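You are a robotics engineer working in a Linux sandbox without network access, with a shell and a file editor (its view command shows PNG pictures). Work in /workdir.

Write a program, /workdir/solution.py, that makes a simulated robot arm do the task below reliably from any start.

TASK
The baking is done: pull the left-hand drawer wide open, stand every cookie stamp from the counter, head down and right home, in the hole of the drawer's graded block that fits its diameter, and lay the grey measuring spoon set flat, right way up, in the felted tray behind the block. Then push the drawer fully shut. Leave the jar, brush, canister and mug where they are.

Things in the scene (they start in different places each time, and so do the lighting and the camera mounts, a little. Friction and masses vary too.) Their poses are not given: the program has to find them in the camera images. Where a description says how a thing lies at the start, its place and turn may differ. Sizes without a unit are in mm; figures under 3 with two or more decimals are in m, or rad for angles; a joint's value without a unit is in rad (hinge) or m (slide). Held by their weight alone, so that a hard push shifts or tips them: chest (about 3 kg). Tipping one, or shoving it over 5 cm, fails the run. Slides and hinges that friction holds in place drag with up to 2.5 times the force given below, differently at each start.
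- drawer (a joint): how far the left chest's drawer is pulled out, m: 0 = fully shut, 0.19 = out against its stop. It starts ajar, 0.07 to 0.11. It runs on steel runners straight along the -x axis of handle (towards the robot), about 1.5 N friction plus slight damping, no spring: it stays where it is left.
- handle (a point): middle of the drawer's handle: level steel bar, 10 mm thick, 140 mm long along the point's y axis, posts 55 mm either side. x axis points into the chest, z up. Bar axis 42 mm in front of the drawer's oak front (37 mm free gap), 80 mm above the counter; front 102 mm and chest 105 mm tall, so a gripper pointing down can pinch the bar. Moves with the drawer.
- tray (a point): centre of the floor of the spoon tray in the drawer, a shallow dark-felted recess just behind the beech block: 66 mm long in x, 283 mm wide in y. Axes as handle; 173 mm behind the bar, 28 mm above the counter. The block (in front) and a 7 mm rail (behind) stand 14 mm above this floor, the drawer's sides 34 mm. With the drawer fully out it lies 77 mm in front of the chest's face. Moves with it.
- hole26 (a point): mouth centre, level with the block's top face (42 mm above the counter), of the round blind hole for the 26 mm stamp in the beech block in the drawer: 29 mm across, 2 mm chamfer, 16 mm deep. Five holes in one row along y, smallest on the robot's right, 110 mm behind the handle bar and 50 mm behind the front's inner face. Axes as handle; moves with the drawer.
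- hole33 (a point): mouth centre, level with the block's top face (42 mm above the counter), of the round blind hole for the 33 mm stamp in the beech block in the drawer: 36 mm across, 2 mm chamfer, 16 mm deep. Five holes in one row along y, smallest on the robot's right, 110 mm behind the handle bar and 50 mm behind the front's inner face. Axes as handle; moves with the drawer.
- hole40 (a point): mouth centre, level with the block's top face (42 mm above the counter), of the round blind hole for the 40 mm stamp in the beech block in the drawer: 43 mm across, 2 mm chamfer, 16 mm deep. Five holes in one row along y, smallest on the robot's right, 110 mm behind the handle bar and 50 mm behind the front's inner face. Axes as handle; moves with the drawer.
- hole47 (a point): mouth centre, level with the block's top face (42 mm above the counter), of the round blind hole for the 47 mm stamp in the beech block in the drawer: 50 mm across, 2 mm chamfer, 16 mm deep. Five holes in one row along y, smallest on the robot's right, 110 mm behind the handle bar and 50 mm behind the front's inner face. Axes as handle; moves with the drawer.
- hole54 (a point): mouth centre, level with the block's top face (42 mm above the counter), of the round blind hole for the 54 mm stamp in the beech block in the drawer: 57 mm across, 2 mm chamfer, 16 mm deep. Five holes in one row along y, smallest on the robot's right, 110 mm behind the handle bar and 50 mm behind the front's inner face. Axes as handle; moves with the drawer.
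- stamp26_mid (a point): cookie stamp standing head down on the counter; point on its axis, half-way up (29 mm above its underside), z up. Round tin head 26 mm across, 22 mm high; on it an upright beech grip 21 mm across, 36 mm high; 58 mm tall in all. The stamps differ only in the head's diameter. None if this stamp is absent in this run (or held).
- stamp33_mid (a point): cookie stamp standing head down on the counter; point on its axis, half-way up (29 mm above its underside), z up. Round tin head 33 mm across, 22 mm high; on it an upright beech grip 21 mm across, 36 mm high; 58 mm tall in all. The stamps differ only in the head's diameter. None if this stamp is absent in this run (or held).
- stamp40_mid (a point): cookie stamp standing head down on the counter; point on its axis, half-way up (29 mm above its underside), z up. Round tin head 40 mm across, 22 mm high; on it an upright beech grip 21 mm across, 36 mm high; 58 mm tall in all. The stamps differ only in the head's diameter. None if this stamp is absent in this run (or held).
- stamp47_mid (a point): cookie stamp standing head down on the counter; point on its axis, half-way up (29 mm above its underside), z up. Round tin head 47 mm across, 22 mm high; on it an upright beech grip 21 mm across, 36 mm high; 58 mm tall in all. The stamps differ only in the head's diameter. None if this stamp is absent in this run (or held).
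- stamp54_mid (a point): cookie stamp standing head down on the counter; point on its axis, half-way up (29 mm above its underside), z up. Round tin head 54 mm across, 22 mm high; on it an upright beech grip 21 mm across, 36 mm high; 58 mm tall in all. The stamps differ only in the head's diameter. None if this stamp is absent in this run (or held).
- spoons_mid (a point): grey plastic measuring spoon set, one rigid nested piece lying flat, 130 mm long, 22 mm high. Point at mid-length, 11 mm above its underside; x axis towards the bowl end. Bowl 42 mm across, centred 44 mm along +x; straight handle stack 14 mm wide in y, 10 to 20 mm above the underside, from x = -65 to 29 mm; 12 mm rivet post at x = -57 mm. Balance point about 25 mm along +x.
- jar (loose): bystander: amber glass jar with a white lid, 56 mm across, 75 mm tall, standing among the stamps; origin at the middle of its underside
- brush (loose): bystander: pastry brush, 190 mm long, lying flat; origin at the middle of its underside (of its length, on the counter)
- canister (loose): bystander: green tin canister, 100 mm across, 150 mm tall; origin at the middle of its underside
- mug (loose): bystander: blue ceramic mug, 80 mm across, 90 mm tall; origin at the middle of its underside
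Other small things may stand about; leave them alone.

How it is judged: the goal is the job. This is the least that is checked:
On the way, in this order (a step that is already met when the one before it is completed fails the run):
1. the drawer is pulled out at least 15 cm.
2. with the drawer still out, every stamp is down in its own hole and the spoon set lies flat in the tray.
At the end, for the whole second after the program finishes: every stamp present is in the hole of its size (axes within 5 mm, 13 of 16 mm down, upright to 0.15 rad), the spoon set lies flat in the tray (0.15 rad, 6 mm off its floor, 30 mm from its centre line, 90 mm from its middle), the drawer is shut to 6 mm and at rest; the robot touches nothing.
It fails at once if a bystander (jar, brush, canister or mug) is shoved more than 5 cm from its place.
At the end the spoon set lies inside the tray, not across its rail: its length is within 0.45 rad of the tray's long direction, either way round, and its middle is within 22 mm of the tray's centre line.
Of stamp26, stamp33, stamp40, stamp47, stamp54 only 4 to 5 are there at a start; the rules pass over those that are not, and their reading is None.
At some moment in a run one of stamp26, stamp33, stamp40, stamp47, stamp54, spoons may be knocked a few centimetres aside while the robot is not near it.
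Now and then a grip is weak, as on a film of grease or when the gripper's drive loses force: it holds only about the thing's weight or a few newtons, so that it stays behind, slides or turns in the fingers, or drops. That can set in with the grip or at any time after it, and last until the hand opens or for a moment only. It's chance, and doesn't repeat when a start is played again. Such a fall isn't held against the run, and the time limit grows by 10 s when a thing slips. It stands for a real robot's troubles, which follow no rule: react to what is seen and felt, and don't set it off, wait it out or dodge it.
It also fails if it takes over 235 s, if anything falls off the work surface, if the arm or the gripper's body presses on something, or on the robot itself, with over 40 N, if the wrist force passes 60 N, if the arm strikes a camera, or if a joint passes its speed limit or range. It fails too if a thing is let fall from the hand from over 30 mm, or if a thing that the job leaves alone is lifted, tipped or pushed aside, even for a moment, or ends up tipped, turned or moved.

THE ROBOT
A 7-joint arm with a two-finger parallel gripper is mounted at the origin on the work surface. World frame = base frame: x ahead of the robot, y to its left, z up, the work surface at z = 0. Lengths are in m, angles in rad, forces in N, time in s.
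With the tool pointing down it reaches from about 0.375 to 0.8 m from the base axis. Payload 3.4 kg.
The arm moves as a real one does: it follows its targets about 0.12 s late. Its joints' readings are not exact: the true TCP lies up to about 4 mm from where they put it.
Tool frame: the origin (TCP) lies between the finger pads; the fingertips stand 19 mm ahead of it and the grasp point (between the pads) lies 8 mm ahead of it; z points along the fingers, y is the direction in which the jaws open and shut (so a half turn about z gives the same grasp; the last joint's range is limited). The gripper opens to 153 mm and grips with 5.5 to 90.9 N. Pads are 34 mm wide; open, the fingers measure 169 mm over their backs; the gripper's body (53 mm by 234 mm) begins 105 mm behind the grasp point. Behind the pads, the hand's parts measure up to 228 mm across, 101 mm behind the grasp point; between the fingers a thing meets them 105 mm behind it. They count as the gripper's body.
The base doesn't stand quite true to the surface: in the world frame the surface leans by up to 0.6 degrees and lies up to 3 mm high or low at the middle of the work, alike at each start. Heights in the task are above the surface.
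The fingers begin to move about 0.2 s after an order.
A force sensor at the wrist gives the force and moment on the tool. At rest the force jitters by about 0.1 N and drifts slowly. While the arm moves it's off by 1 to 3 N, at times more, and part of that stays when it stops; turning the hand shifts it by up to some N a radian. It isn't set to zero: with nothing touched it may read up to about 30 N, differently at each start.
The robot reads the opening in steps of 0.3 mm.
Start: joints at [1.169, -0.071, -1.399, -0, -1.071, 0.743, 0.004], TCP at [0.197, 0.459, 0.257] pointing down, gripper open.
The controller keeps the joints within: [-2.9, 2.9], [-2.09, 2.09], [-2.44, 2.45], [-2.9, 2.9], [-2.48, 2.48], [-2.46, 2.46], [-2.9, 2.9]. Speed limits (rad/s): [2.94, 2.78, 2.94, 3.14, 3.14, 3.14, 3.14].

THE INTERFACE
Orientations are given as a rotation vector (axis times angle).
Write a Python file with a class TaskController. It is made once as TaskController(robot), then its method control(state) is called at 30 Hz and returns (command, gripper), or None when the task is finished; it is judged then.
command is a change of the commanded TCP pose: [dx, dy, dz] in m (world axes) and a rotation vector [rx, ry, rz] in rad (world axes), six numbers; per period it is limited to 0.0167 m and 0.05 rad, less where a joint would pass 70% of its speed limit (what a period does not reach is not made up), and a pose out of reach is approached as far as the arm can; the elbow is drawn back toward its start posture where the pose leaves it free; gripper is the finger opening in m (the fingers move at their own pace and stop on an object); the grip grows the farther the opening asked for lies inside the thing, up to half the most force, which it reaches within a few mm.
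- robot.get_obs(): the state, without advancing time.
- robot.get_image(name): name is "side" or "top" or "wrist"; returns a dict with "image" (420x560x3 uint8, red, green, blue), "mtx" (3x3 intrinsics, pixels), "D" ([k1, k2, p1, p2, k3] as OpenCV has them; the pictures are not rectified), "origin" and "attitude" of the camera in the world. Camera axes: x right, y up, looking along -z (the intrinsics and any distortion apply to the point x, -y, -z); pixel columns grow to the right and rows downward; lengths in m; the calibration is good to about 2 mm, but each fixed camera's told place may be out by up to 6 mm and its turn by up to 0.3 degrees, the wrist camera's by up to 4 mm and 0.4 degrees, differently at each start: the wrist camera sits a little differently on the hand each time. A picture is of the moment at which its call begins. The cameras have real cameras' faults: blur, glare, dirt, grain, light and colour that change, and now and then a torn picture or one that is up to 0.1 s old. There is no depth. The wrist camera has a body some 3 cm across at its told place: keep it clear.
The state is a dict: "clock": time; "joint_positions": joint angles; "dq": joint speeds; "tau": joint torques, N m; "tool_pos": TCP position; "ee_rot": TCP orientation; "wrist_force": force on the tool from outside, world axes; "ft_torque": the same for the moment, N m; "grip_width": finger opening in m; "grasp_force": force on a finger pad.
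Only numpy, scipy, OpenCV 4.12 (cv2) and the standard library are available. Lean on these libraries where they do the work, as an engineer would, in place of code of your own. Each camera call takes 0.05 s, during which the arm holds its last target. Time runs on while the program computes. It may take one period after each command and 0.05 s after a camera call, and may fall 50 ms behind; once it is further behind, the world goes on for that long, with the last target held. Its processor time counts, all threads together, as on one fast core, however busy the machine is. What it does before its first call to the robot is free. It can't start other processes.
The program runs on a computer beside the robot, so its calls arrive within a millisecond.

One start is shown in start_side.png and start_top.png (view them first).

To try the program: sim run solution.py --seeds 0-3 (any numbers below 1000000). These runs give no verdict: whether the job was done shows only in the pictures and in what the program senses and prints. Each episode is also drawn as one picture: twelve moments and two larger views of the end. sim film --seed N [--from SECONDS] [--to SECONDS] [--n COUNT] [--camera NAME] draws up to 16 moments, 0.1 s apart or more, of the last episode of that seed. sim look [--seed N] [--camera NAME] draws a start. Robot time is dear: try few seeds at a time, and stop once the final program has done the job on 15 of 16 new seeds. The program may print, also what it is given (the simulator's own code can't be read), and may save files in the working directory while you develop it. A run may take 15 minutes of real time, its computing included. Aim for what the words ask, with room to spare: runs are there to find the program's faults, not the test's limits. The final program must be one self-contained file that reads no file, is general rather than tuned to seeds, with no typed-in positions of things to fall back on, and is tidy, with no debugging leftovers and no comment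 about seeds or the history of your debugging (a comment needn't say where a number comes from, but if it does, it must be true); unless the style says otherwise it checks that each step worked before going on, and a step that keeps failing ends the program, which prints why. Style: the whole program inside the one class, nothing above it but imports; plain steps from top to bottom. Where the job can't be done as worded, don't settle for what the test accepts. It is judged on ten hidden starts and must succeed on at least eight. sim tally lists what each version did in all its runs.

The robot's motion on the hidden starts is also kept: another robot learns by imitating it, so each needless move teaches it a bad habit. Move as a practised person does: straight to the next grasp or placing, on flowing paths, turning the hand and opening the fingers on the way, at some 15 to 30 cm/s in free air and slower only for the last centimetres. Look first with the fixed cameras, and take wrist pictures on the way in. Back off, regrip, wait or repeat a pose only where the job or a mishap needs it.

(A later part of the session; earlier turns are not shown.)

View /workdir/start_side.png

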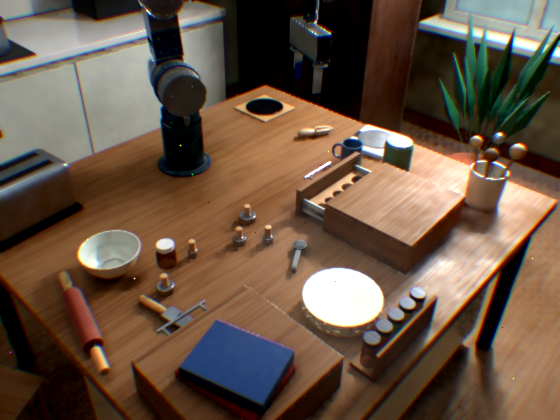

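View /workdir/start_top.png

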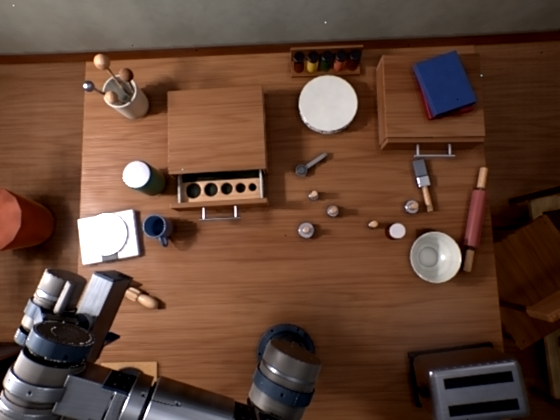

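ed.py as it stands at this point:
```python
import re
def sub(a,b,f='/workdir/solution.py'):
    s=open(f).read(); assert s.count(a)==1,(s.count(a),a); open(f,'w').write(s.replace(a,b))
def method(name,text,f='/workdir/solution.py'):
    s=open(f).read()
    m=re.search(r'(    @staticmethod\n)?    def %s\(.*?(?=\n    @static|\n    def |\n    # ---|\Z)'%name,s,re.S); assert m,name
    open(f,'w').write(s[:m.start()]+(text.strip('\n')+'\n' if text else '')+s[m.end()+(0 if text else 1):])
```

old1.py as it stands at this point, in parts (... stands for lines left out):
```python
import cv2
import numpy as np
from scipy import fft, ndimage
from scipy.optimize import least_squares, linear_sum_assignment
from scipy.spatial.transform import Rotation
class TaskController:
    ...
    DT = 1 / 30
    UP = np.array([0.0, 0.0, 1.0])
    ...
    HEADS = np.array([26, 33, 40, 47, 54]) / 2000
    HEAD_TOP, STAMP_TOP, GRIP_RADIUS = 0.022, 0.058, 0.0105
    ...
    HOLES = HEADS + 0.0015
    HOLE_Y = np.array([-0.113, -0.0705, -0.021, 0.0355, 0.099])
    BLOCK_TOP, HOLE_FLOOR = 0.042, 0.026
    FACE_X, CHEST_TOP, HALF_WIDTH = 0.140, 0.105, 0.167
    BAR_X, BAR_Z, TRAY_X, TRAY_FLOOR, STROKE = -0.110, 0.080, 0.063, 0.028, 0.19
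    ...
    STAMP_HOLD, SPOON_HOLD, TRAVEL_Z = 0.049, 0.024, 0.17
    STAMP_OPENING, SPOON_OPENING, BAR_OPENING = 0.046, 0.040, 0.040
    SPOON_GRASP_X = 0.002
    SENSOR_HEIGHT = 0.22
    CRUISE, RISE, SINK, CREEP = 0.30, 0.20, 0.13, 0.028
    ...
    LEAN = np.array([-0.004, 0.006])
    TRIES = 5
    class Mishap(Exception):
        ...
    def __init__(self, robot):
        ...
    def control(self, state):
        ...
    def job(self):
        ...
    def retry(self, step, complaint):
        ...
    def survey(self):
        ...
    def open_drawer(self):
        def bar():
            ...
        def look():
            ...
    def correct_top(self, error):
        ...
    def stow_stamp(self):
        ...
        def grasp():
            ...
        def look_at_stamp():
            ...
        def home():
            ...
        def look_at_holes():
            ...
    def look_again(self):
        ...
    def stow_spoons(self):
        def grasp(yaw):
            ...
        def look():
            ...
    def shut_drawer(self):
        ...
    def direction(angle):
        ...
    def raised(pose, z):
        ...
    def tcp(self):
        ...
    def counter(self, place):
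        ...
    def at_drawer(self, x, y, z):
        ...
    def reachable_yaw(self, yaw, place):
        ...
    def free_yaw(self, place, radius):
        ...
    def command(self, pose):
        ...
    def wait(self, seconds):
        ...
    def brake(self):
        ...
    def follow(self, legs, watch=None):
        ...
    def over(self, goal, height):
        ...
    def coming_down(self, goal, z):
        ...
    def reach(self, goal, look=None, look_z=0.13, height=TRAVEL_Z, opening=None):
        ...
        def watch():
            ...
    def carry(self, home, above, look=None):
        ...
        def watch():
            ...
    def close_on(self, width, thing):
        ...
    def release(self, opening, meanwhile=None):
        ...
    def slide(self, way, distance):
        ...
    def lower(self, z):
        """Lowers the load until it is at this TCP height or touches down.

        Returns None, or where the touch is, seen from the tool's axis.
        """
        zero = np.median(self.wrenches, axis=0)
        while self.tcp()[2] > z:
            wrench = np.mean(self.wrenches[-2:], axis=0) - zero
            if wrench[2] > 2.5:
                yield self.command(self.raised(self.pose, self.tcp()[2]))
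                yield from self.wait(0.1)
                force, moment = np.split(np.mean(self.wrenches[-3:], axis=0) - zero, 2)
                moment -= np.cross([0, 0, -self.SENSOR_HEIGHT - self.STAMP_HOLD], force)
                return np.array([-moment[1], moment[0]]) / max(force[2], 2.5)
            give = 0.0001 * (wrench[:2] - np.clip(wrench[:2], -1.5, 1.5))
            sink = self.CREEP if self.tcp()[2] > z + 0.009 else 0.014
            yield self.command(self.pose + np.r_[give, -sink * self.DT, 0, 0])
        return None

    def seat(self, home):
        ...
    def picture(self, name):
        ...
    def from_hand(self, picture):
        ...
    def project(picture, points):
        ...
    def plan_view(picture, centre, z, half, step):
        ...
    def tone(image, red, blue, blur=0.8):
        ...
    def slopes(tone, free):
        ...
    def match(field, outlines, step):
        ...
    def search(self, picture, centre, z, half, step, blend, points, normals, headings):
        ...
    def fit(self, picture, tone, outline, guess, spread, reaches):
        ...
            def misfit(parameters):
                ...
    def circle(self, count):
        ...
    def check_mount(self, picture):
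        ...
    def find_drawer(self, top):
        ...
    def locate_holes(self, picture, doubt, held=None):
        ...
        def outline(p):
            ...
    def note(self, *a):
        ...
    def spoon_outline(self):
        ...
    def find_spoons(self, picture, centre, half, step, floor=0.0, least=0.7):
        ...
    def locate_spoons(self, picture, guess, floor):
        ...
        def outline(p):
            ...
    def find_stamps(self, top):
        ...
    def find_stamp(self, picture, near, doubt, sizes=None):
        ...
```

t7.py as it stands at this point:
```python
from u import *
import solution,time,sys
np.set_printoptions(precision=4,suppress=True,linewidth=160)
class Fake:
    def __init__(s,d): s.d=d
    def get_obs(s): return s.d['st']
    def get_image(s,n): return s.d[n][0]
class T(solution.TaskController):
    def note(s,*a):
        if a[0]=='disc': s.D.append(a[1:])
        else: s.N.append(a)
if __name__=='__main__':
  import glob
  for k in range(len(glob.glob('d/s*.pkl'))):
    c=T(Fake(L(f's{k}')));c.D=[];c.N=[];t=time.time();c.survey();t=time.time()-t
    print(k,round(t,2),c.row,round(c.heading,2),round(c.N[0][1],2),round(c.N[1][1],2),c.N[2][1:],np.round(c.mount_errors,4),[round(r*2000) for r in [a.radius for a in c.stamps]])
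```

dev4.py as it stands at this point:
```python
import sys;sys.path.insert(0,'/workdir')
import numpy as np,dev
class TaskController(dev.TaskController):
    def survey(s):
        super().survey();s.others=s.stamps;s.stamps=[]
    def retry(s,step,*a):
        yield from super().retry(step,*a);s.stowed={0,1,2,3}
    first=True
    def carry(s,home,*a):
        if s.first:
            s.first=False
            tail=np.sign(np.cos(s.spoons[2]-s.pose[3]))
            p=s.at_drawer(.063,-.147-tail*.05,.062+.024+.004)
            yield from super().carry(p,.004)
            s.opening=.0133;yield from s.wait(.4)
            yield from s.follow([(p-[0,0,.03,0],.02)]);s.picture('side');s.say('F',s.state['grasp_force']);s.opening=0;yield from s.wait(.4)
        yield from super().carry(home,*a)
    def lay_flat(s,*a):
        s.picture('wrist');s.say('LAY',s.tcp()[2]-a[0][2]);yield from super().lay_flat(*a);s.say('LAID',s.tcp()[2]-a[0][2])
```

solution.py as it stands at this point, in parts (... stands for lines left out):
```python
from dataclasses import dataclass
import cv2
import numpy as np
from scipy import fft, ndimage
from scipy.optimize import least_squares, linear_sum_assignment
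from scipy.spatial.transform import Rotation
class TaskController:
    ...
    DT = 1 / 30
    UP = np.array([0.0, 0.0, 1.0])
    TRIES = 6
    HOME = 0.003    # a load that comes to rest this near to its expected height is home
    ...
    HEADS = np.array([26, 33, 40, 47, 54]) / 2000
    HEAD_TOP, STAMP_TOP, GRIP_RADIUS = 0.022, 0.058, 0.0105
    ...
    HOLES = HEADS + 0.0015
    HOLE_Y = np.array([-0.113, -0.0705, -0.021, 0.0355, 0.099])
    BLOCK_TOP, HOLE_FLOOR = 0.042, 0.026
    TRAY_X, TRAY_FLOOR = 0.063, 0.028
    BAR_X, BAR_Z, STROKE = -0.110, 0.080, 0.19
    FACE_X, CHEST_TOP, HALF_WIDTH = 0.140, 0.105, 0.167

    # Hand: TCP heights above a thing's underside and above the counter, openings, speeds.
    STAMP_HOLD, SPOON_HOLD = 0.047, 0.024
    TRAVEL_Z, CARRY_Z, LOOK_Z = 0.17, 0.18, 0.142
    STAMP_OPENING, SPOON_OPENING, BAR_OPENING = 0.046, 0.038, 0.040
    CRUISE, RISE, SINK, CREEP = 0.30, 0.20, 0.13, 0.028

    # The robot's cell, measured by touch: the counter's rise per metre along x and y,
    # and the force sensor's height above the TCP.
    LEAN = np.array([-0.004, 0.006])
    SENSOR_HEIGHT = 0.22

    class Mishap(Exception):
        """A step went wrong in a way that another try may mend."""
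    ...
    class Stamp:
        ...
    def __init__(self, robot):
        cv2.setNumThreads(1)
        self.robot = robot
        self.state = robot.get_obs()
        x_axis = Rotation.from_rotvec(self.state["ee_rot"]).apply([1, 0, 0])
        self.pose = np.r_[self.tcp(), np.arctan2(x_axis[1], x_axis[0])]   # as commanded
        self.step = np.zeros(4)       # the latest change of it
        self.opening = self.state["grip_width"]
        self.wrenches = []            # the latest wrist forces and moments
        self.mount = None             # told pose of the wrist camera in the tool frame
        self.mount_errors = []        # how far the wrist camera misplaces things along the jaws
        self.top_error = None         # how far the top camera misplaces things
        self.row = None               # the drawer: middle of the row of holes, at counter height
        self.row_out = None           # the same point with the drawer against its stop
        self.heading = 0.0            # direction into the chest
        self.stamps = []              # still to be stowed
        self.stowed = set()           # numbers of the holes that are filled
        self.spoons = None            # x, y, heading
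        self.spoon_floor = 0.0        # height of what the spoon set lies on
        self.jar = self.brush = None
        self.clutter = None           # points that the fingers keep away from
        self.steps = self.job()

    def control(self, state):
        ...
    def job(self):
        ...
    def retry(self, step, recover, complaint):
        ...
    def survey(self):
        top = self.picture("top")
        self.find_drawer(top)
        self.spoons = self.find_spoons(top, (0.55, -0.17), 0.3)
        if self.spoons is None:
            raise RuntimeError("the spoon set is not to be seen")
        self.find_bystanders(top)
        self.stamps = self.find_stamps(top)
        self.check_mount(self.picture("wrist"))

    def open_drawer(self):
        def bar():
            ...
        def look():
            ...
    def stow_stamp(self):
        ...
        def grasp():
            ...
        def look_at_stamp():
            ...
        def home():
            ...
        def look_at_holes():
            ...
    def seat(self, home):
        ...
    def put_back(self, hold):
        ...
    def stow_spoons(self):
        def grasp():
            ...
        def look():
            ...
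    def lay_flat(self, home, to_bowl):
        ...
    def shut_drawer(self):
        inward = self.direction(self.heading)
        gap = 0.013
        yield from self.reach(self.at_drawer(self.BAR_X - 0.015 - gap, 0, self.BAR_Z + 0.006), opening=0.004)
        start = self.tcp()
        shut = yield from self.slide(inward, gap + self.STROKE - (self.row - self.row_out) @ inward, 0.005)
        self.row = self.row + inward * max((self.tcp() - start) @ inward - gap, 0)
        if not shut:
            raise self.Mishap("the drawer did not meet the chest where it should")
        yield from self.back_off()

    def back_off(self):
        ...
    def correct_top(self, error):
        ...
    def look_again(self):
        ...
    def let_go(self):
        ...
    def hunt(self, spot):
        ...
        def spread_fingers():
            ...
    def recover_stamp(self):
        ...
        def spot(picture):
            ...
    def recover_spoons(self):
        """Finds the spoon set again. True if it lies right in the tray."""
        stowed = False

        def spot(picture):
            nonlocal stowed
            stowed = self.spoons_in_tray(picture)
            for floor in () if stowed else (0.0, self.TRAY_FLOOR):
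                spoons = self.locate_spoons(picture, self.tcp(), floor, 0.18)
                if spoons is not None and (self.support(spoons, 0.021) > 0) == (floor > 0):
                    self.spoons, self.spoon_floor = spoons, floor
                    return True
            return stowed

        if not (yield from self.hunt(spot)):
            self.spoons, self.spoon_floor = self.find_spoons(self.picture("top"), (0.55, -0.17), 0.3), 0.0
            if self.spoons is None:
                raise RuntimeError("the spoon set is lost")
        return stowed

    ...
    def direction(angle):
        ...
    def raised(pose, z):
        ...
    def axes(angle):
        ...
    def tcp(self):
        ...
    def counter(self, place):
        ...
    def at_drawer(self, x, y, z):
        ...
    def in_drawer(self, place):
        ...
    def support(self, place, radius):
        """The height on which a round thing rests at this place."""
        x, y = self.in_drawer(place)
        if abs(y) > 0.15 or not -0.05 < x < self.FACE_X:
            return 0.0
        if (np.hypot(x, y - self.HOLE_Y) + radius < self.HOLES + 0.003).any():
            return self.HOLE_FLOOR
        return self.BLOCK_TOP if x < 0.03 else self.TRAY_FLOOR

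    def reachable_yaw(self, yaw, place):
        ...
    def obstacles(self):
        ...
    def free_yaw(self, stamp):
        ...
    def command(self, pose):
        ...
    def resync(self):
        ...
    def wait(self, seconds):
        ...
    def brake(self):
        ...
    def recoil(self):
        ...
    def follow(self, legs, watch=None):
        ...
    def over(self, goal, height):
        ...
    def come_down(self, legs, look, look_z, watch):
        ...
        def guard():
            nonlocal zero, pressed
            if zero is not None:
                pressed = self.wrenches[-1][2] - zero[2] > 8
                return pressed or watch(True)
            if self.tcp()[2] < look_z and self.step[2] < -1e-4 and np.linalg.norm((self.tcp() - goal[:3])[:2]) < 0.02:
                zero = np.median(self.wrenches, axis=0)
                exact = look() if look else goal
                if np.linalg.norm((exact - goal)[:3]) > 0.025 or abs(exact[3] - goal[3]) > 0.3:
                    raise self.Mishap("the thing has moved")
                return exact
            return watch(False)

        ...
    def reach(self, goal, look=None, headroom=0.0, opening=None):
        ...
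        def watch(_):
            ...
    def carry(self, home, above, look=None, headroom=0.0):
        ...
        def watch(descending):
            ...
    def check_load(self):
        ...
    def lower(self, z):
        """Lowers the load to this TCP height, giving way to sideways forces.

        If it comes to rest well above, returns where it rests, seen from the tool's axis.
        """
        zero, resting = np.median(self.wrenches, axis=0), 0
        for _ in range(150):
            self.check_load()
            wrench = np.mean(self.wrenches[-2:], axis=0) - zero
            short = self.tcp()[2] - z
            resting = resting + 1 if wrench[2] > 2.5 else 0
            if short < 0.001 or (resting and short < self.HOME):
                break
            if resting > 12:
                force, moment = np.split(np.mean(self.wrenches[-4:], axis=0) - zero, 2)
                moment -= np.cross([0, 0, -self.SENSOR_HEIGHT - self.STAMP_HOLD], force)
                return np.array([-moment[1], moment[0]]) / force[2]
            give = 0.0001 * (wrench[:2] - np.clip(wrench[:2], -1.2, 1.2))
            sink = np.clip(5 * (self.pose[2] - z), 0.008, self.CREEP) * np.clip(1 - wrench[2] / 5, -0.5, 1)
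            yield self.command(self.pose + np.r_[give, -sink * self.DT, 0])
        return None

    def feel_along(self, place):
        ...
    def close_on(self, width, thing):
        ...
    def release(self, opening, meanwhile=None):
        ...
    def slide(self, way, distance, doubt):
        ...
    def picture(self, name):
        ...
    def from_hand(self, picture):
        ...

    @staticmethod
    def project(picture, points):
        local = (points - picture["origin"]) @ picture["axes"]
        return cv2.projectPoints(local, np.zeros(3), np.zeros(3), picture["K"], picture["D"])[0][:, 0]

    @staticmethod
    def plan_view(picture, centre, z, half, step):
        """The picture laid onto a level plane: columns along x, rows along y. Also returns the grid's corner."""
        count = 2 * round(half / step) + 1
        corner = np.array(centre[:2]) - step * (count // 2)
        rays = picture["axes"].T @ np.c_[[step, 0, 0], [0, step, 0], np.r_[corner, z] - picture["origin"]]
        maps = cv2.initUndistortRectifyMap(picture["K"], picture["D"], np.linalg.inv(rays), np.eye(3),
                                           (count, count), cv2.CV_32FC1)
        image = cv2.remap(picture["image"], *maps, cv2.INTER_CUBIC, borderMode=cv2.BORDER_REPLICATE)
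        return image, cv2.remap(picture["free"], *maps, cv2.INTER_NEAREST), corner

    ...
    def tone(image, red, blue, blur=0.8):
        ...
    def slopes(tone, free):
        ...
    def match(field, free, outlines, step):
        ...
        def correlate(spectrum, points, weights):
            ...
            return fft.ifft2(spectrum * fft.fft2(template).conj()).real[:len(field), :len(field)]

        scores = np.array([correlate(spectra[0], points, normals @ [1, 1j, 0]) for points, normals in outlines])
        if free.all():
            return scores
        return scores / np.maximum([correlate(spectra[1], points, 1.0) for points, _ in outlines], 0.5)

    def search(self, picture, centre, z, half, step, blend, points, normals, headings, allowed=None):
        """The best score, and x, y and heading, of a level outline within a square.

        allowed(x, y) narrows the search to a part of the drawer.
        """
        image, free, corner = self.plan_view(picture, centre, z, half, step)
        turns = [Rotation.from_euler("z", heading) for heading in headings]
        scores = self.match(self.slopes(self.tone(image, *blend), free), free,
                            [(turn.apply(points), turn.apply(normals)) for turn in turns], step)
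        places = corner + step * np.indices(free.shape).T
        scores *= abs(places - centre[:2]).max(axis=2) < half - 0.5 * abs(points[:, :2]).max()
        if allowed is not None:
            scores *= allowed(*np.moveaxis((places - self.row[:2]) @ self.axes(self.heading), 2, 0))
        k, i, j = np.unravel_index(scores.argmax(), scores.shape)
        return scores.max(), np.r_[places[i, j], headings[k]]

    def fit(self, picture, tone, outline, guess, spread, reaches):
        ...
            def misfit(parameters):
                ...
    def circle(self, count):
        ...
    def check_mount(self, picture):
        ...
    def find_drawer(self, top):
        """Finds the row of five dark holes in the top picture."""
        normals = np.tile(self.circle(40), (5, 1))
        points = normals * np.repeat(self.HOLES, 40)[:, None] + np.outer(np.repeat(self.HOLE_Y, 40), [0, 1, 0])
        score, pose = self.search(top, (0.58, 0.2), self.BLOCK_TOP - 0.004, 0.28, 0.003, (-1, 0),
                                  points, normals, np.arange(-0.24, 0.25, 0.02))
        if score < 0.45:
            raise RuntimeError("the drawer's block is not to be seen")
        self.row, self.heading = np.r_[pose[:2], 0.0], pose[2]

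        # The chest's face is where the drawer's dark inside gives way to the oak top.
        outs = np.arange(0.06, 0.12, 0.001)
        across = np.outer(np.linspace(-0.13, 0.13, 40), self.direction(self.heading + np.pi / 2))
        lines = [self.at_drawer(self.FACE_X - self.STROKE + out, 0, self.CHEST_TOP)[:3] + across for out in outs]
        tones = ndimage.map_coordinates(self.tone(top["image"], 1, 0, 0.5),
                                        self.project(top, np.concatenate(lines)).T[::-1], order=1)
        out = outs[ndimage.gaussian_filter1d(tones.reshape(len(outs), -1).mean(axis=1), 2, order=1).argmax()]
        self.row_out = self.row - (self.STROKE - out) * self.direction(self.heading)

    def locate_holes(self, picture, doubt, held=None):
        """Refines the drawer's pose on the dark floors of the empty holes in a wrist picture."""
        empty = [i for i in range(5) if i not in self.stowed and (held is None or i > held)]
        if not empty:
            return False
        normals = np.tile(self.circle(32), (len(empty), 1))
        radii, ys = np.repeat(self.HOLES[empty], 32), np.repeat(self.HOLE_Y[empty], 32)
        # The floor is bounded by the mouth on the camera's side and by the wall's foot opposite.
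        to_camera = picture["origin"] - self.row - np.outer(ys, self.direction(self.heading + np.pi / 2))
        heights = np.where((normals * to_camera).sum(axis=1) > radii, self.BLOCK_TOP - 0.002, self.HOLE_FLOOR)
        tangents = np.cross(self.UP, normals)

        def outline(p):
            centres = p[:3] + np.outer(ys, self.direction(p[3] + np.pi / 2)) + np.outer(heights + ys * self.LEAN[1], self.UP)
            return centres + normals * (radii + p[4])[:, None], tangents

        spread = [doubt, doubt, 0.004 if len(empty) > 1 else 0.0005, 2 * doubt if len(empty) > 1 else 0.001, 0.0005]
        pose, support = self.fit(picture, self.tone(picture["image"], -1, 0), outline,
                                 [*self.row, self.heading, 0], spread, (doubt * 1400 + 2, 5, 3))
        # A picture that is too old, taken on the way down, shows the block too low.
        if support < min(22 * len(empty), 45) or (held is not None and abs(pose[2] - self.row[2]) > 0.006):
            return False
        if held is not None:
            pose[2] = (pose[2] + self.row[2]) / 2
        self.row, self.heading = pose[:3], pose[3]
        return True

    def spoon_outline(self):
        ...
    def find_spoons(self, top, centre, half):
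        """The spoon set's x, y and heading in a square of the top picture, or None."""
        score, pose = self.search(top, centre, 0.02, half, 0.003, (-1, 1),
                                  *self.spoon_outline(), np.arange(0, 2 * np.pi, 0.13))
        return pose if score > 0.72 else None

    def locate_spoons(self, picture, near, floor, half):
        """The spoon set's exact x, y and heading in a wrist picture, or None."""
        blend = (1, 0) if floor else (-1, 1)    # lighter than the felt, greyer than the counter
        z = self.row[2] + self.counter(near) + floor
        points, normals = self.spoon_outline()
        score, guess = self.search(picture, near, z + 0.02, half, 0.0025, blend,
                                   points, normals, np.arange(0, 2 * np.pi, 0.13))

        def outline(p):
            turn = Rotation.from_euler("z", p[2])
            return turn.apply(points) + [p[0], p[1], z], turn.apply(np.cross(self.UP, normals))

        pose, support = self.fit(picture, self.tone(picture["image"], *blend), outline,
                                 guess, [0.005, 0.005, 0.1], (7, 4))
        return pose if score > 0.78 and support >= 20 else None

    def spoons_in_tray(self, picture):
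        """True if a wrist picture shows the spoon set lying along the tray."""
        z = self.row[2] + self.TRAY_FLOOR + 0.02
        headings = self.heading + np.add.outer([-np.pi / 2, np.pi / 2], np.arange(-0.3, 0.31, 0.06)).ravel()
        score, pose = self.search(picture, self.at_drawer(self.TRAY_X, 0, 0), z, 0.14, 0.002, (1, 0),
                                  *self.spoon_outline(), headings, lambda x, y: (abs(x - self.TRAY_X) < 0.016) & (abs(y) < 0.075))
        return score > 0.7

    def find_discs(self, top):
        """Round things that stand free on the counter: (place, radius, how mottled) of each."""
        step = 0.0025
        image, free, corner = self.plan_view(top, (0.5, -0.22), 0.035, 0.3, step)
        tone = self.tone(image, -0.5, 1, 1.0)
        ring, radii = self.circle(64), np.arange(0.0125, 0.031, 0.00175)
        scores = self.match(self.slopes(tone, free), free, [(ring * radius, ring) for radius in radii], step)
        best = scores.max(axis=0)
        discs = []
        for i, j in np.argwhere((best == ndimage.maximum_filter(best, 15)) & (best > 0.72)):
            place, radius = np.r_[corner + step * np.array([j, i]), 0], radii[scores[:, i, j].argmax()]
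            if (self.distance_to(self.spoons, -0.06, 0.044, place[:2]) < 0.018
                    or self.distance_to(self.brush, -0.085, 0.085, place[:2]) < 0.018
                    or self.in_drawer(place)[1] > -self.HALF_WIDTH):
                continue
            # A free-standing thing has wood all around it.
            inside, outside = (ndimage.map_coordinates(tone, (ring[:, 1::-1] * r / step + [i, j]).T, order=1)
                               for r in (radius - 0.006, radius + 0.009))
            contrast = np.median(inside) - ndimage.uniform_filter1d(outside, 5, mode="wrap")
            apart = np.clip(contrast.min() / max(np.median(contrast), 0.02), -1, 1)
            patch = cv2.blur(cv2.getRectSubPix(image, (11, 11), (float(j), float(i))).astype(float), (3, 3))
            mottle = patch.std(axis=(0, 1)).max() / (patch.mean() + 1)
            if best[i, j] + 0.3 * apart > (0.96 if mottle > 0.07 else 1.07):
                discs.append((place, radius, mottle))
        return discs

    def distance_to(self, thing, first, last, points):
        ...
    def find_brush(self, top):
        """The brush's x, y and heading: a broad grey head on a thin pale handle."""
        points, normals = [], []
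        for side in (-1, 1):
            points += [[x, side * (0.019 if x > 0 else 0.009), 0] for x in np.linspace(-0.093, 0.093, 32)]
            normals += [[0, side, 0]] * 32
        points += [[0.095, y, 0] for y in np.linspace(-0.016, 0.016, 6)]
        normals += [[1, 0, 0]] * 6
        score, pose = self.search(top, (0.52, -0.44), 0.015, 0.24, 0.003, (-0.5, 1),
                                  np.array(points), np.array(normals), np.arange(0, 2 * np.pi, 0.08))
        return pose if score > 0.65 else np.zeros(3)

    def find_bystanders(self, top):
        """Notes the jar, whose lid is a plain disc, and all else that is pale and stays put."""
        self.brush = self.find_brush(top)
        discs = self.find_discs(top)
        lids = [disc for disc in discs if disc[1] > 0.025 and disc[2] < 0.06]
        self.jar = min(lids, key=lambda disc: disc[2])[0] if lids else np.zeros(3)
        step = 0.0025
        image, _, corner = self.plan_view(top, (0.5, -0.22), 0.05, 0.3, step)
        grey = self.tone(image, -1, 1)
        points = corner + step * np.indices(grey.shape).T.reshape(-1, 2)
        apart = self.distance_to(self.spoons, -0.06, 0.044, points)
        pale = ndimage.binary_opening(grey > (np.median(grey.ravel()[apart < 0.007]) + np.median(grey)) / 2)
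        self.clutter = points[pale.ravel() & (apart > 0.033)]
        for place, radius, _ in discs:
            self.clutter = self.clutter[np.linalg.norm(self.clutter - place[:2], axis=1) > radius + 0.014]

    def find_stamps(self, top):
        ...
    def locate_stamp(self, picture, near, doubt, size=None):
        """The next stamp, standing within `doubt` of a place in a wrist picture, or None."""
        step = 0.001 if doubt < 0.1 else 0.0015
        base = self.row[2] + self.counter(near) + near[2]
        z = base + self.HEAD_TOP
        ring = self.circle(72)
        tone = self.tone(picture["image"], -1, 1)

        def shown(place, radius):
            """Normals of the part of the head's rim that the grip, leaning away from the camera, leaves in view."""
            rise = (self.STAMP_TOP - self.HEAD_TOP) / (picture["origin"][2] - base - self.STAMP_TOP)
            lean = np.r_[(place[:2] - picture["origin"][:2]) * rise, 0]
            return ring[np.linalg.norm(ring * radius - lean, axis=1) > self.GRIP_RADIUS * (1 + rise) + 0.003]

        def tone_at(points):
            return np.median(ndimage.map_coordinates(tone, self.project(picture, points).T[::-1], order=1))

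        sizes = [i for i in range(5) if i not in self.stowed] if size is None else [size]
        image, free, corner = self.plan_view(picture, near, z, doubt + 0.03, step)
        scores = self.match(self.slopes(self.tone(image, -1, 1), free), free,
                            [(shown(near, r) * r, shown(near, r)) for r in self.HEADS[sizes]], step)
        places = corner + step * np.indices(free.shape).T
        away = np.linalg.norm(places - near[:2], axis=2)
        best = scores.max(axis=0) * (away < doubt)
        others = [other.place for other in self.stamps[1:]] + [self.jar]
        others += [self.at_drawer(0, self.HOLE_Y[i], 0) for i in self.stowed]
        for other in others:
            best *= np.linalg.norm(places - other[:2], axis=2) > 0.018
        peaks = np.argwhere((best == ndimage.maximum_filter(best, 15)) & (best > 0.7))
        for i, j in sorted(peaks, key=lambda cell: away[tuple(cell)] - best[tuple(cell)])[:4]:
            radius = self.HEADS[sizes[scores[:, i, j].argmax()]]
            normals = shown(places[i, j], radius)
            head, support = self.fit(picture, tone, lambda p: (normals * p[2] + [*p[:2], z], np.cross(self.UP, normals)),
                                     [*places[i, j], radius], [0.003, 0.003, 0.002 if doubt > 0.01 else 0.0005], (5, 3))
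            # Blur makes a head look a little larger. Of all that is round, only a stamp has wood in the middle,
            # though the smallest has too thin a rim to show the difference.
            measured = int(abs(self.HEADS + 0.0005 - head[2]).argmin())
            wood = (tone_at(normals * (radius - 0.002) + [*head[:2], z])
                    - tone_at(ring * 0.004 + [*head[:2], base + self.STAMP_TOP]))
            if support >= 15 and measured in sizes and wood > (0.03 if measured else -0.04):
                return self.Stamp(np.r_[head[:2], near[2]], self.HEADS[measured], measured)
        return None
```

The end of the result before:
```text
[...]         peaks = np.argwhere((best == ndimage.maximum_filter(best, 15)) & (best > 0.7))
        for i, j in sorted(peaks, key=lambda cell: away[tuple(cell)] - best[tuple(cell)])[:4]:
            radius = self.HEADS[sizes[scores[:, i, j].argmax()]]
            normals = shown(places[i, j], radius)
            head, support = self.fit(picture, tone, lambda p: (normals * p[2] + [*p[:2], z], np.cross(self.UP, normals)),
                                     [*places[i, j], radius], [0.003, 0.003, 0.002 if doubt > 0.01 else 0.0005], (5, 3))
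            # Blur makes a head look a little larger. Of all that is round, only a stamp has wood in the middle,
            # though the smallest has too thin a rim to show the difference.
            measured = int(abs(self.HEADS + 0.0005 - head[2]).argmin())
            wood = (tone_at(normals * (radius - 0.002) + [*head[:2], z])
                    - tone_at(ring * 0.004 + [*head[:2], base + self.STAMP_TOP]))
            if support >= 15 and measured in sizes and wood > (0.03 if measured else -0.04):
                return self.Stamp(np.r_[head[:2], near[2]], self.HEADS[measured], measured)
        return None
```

```bash
cd /workdir; python3 - <<'E'
from ed import *
sub('pressed = self.wrenches[-1][2] - zero[2] > 8','pressed = bool(self.wrenches[-1][2] - zero[2] > 8)')
sub('''            resting = resting + 1 if wrench[2] > 2.5 else 0
            if short < 0.001 or (resting and short < self.HOME):
                break
            if resting > 12:
''','''            touching = wrench[2] > 2.5
            resting += touching
            if short < (self.HOME if touching else 0.001):
                return None
            if touching and resting > 12:
''')
sub('''return np.array([-moment[1], moment[0]]) / force[2]''','''return np.array([-moment[1], moment[0]]) / max(force[2], 2.5)''')
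sub('''-sink * self.DT, 0])
        return None
''','''-sink * self.DT, 0])
        raise self.Mishap("the load does not go down")
''')
sub('''            if (self.distance_to(self.spoons, -0.06, 0.044, place[:2]) < 0.018
                    or self.distance_to(self.brush, -0.085, 0.085, place[:2]) < 0.018
                    or self.in_drawer(place)[1] > -self.HALF_WIDTH):
                continue
''','''            x, y = self.in_drawer(place)
            on_chest = (x > -0.075 and y > -self.HALF_WIDTH) or y > -0.09
            if (on_chest or np.linalg.norm(place) < 0.34
                    or self.distance_to(self.spoons, -0.06, 0.044, place[:2]) < 0.018
                    or self.distance_to(self.brush, -0.085, 0.085, place[:2]) < 0.018):
                continue
''')
sub('''    # The robot's cell,''','''    # Squares of the top picture that are searched: centre and half width.
    LEFT_SIDE, MIDDLE, RIGHT_SIDE = ((0.58, 0.2), 0.28), ((0.52, -0.2), 0.32), ((0.52, -0.44), 0.24)

    # The robot's cell,''')
s=open('solution.py').read()
for a,b in [('(0.55, -0.17), 0.3)','*self.MIDDLE)'),
 ('self.search(top, (0.58, 0.2), self.BLOCK_TOP - 0.004, 0.28, 0.003,','self.search(top, *self.LEFT_SIDE, self.BLOCK_TOP - 0.004, 0.003,'),
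 ('self.search(top, centre, 0.02, half, 0.003,','self.search(top, centre, half, 0.02, 0.003,'),
 ('self.search(picture, near, z + 0.02, half, 0.0025,','self.search(picture, near, half, z + 0.02, 0.0025,'),
 ('self.search(top, (0.52, -0.44), 0.015, 0.24, 0.003,','self.search(top, *self.RIGHT_SIDE, 0.015, 0.003,'),
 ('def search(self, picture, centre, z, half,','def search(self, picture, centre, half, z,'),
 ('def plan_view(picture, centre, z, half,','def plan_view(picture, centre, half, z,'),
 ('self.plan_view(picture, centre, z, half,','self.plan_view(picture, centre, half, z,'),
 ('self.plan_view(top, (0.5, -0.22), 0.035, 0.3, step)','self.plan_view(top, *self.MIDDLE, 0.035, step)'),
 ('self.plan_view(top, (0.5, -0.22), 0.05, 0.3, step)','self.plan_view(top, *self.MIDDLE, 0.05, step)'),
 ('self.plan_view(picture, near, z, doubt + 0.03, step)','self.plan_view(picture, near, doubt + 0.03, z, step)'),
 ('''        score, pose = self.search(picture, self.at_drawer(self.TRAY_X, 0, 0), z, 0.14, 0.002, (1, 0),
                                  *self.spoon_outline(), headings, lambda x, y: (abs(x - self.TRAY_X) < 0.016) & (abs(y) < 0.075))
''','''        score, _ = self.search(picture, self.at_drawer(self.TRAY_X, 0, 0), 0.14, z, 0.002, (1, 0),
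                               *self.spoon_outline(), headings,
                               lambda x, y: (abs(x - self.TRAY_X) < 0.013) & (abs(y) < 0.075))
'''),
 ('''        tangents = np.cross(self.UP, normals)

        def outline(p):
''','''        heights += ys * self.LEAN[1]
        tangents = np.cross(self.UP, normals)

        def outline(p):
'''),('np.outer(heights + ys * self.LEAN[1], self.UP)','np.outer(heights, self.UP)'),
 ('''            head, support = self.fit(picture, tone, lambda p: (normals * p[2] + [*p[:2], z], np.cross(self.UP, normals)),
''','''            tangents = np.cross(self.UP, normals)
            head, support = self.fit(picture, tone, lambda p: (normals * p[2] + [*p[:2], z], tangents),
'''),
 ('''        """Refines the drawer's pose on the dark floors of the empty holes in a wrist picture."""
''','''        """Refines the drawer's pose on the dark floors of the empty holes in a wrist picture. True if it could.

        With a stamp in hand (`held` is its hole's number) only the larger holes are in view.
        """
'''),
 ('''        """Finds the row of five dark holes in the top picture."""''','''        """Finds the row of five dark holes in the top picture, and how far the drawer has still to come."""'''),
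 ('''        self.jar = self.brush = None
''','''        self.jar = self.brush = None  # bystanders that could be taken for stamps
'''),
 ('''        gap = 0.013
        yield from self.reach(self.at_drawer(self.BAR_X - 0.015 - gap''','''        # The shut fingers come down a little in front of the bar and push it with their back.
        gap = 0.013
        yield from self.reach(self.at_drawer(self.BAR_X - 0.015 - gap'''),
 ]:
    assert a in s,a; s=s.replace(a,b)
open('solution.py','w').write(s)
E
sed -i 's/round(c.N\[0\]\[1\],2),round(c.N\[1\]\[1\],2),c.N\[2\]\[1:\],//' t7.py; python3 t7.py | cut -c1-100
sed -i 's/p-\[0,0,.03,0\]/p-[0,0,.045,0]/' dev4.py; sim run dev4.py --seeds 28-29 | grep -v "CLOSE"
```

```text
0 0.49 [0.535 0.164 0.   ] -0.06 [0.0003] [28, 42, 56, 32, 50]
1 0.44 [0.607 0.179 0.   ] -0.06 [0.0011] [36, 56, 50, 42]
2 0.41 [0.619 0.212 0.   ] 0.02 [0.0012] [46, 25, 56, 42]
3 0.37 [0.595 0.251 0.   ] -0.04 [] [36, 50, 56, 25]
4 0.4 [0.619 0.137 0.   ] 0.06 [0.0029] [56, 32, 36, 46, 25]
5 0.38 [0.613 0.194 0.   ] -0.02 [-0.0005] [56, 32, 25, 46]
6 0.38 [0.532 0.209 0.   ] -0.0 [0.0003] [56, 46, 36, 25, 42]
7 0.37 [0.61  0.152 0.   ] 0.04 [0.0024] [50, 36, 56, 42]
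8 0.37 [0.574 0.26  0.   ] -0.02 [0.002] [50, 56, 28, 28, 42]
9 0.38 [0.643 0.137 0.   ] 0.04 [-0.0013] [28, 42, 32, 56]
10 0.57 [0.583 0.131 0.   ] -0.04 [0.0038] [56, 25, 32, 42]
11 0.53 [0.568 0.2   0.   ] -0.04 [-0.001] [25, 46, 28, 56]
12 0.36 [0.58  0.197 0.   ] -0.04 [0.0009] [36, 50, 56, 25, 42]
13 0.37 [0.589 0.233 0.   ] -0.06 [0.0042] [46, 36, 25, 42]
14 0.38 [0.544 0.176 0.   ] -0.02 [-0.0018] [56, 25, 32, 42]
15 0.39 [0.613 0.194 0.   ] 0.04 [-0.0003] [42, 46, 56, 25]
16 0.36 [0.589 0.191 0.   ] -0.02 [0.0009] [25, 56, 50, 42]
17 0.37 [0.523 0.191 0.   ] -0.0 [0.0019] [56, 42, 25, 50]
18 0.39 [0.535 0.23  0.   ] -0.04 [0.] [25, 39, 56, 25]
19 0.57 [0.64  0.191 0.   ] -0.04 [0.0032] [25, 50, 32, 39]
20 0.57 [0.61  0.179 0.   ] 0.02 [0.001] [50, 56, 32, 42]
21 0.52 [0.646 0.167 0.   ] -0.04 [0.0007] [39, 46, 53, 32]
22 0.54 [0.574 0.203 0.   ] 0.02 [0.0006] [42, 56, 25, 32]
23 0.38 [0.58  0.206 0.   ] -0.04 [0.0007] [42, 25, 50, 56]
seed 28: ran (27.87 s, 0.13 s of it while the program computed)
  peaks (forces smoothed over 0.04 s; joint_speed as a share of its limit): {'wrist_N': 23.43, 'joint_speed': 0.28}
  printed:
    16.00 F 24.646
    19.92 LAY 0.0128
    20.58 LAID 0.0044
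    Done: 4 stamps and the spoon set are in the shut drawer.
    LOG 36 [0.0027]
seed 29: ran (29.26 s, 0.36 s of it while the program computed)
  peaks (forces smoothed over 0.04 s; joint_speed as a share of its limit): {'wrist_N': 18.43, 'joint_speed': 0.3}
  printed:
    17.09 F 28.6449
    21.14 LAY 0.0179
    21.98 LAID 0.0038
    Done: 4 stamps and the spoon set are in the shut drawer.
    LOG 37 [0.0006]
seed 28 drawn, picture: /workdir/pics/film_70_28.png
seed 29 drawn, picture: /workdir/pics/film_70_29.png
2 run
```

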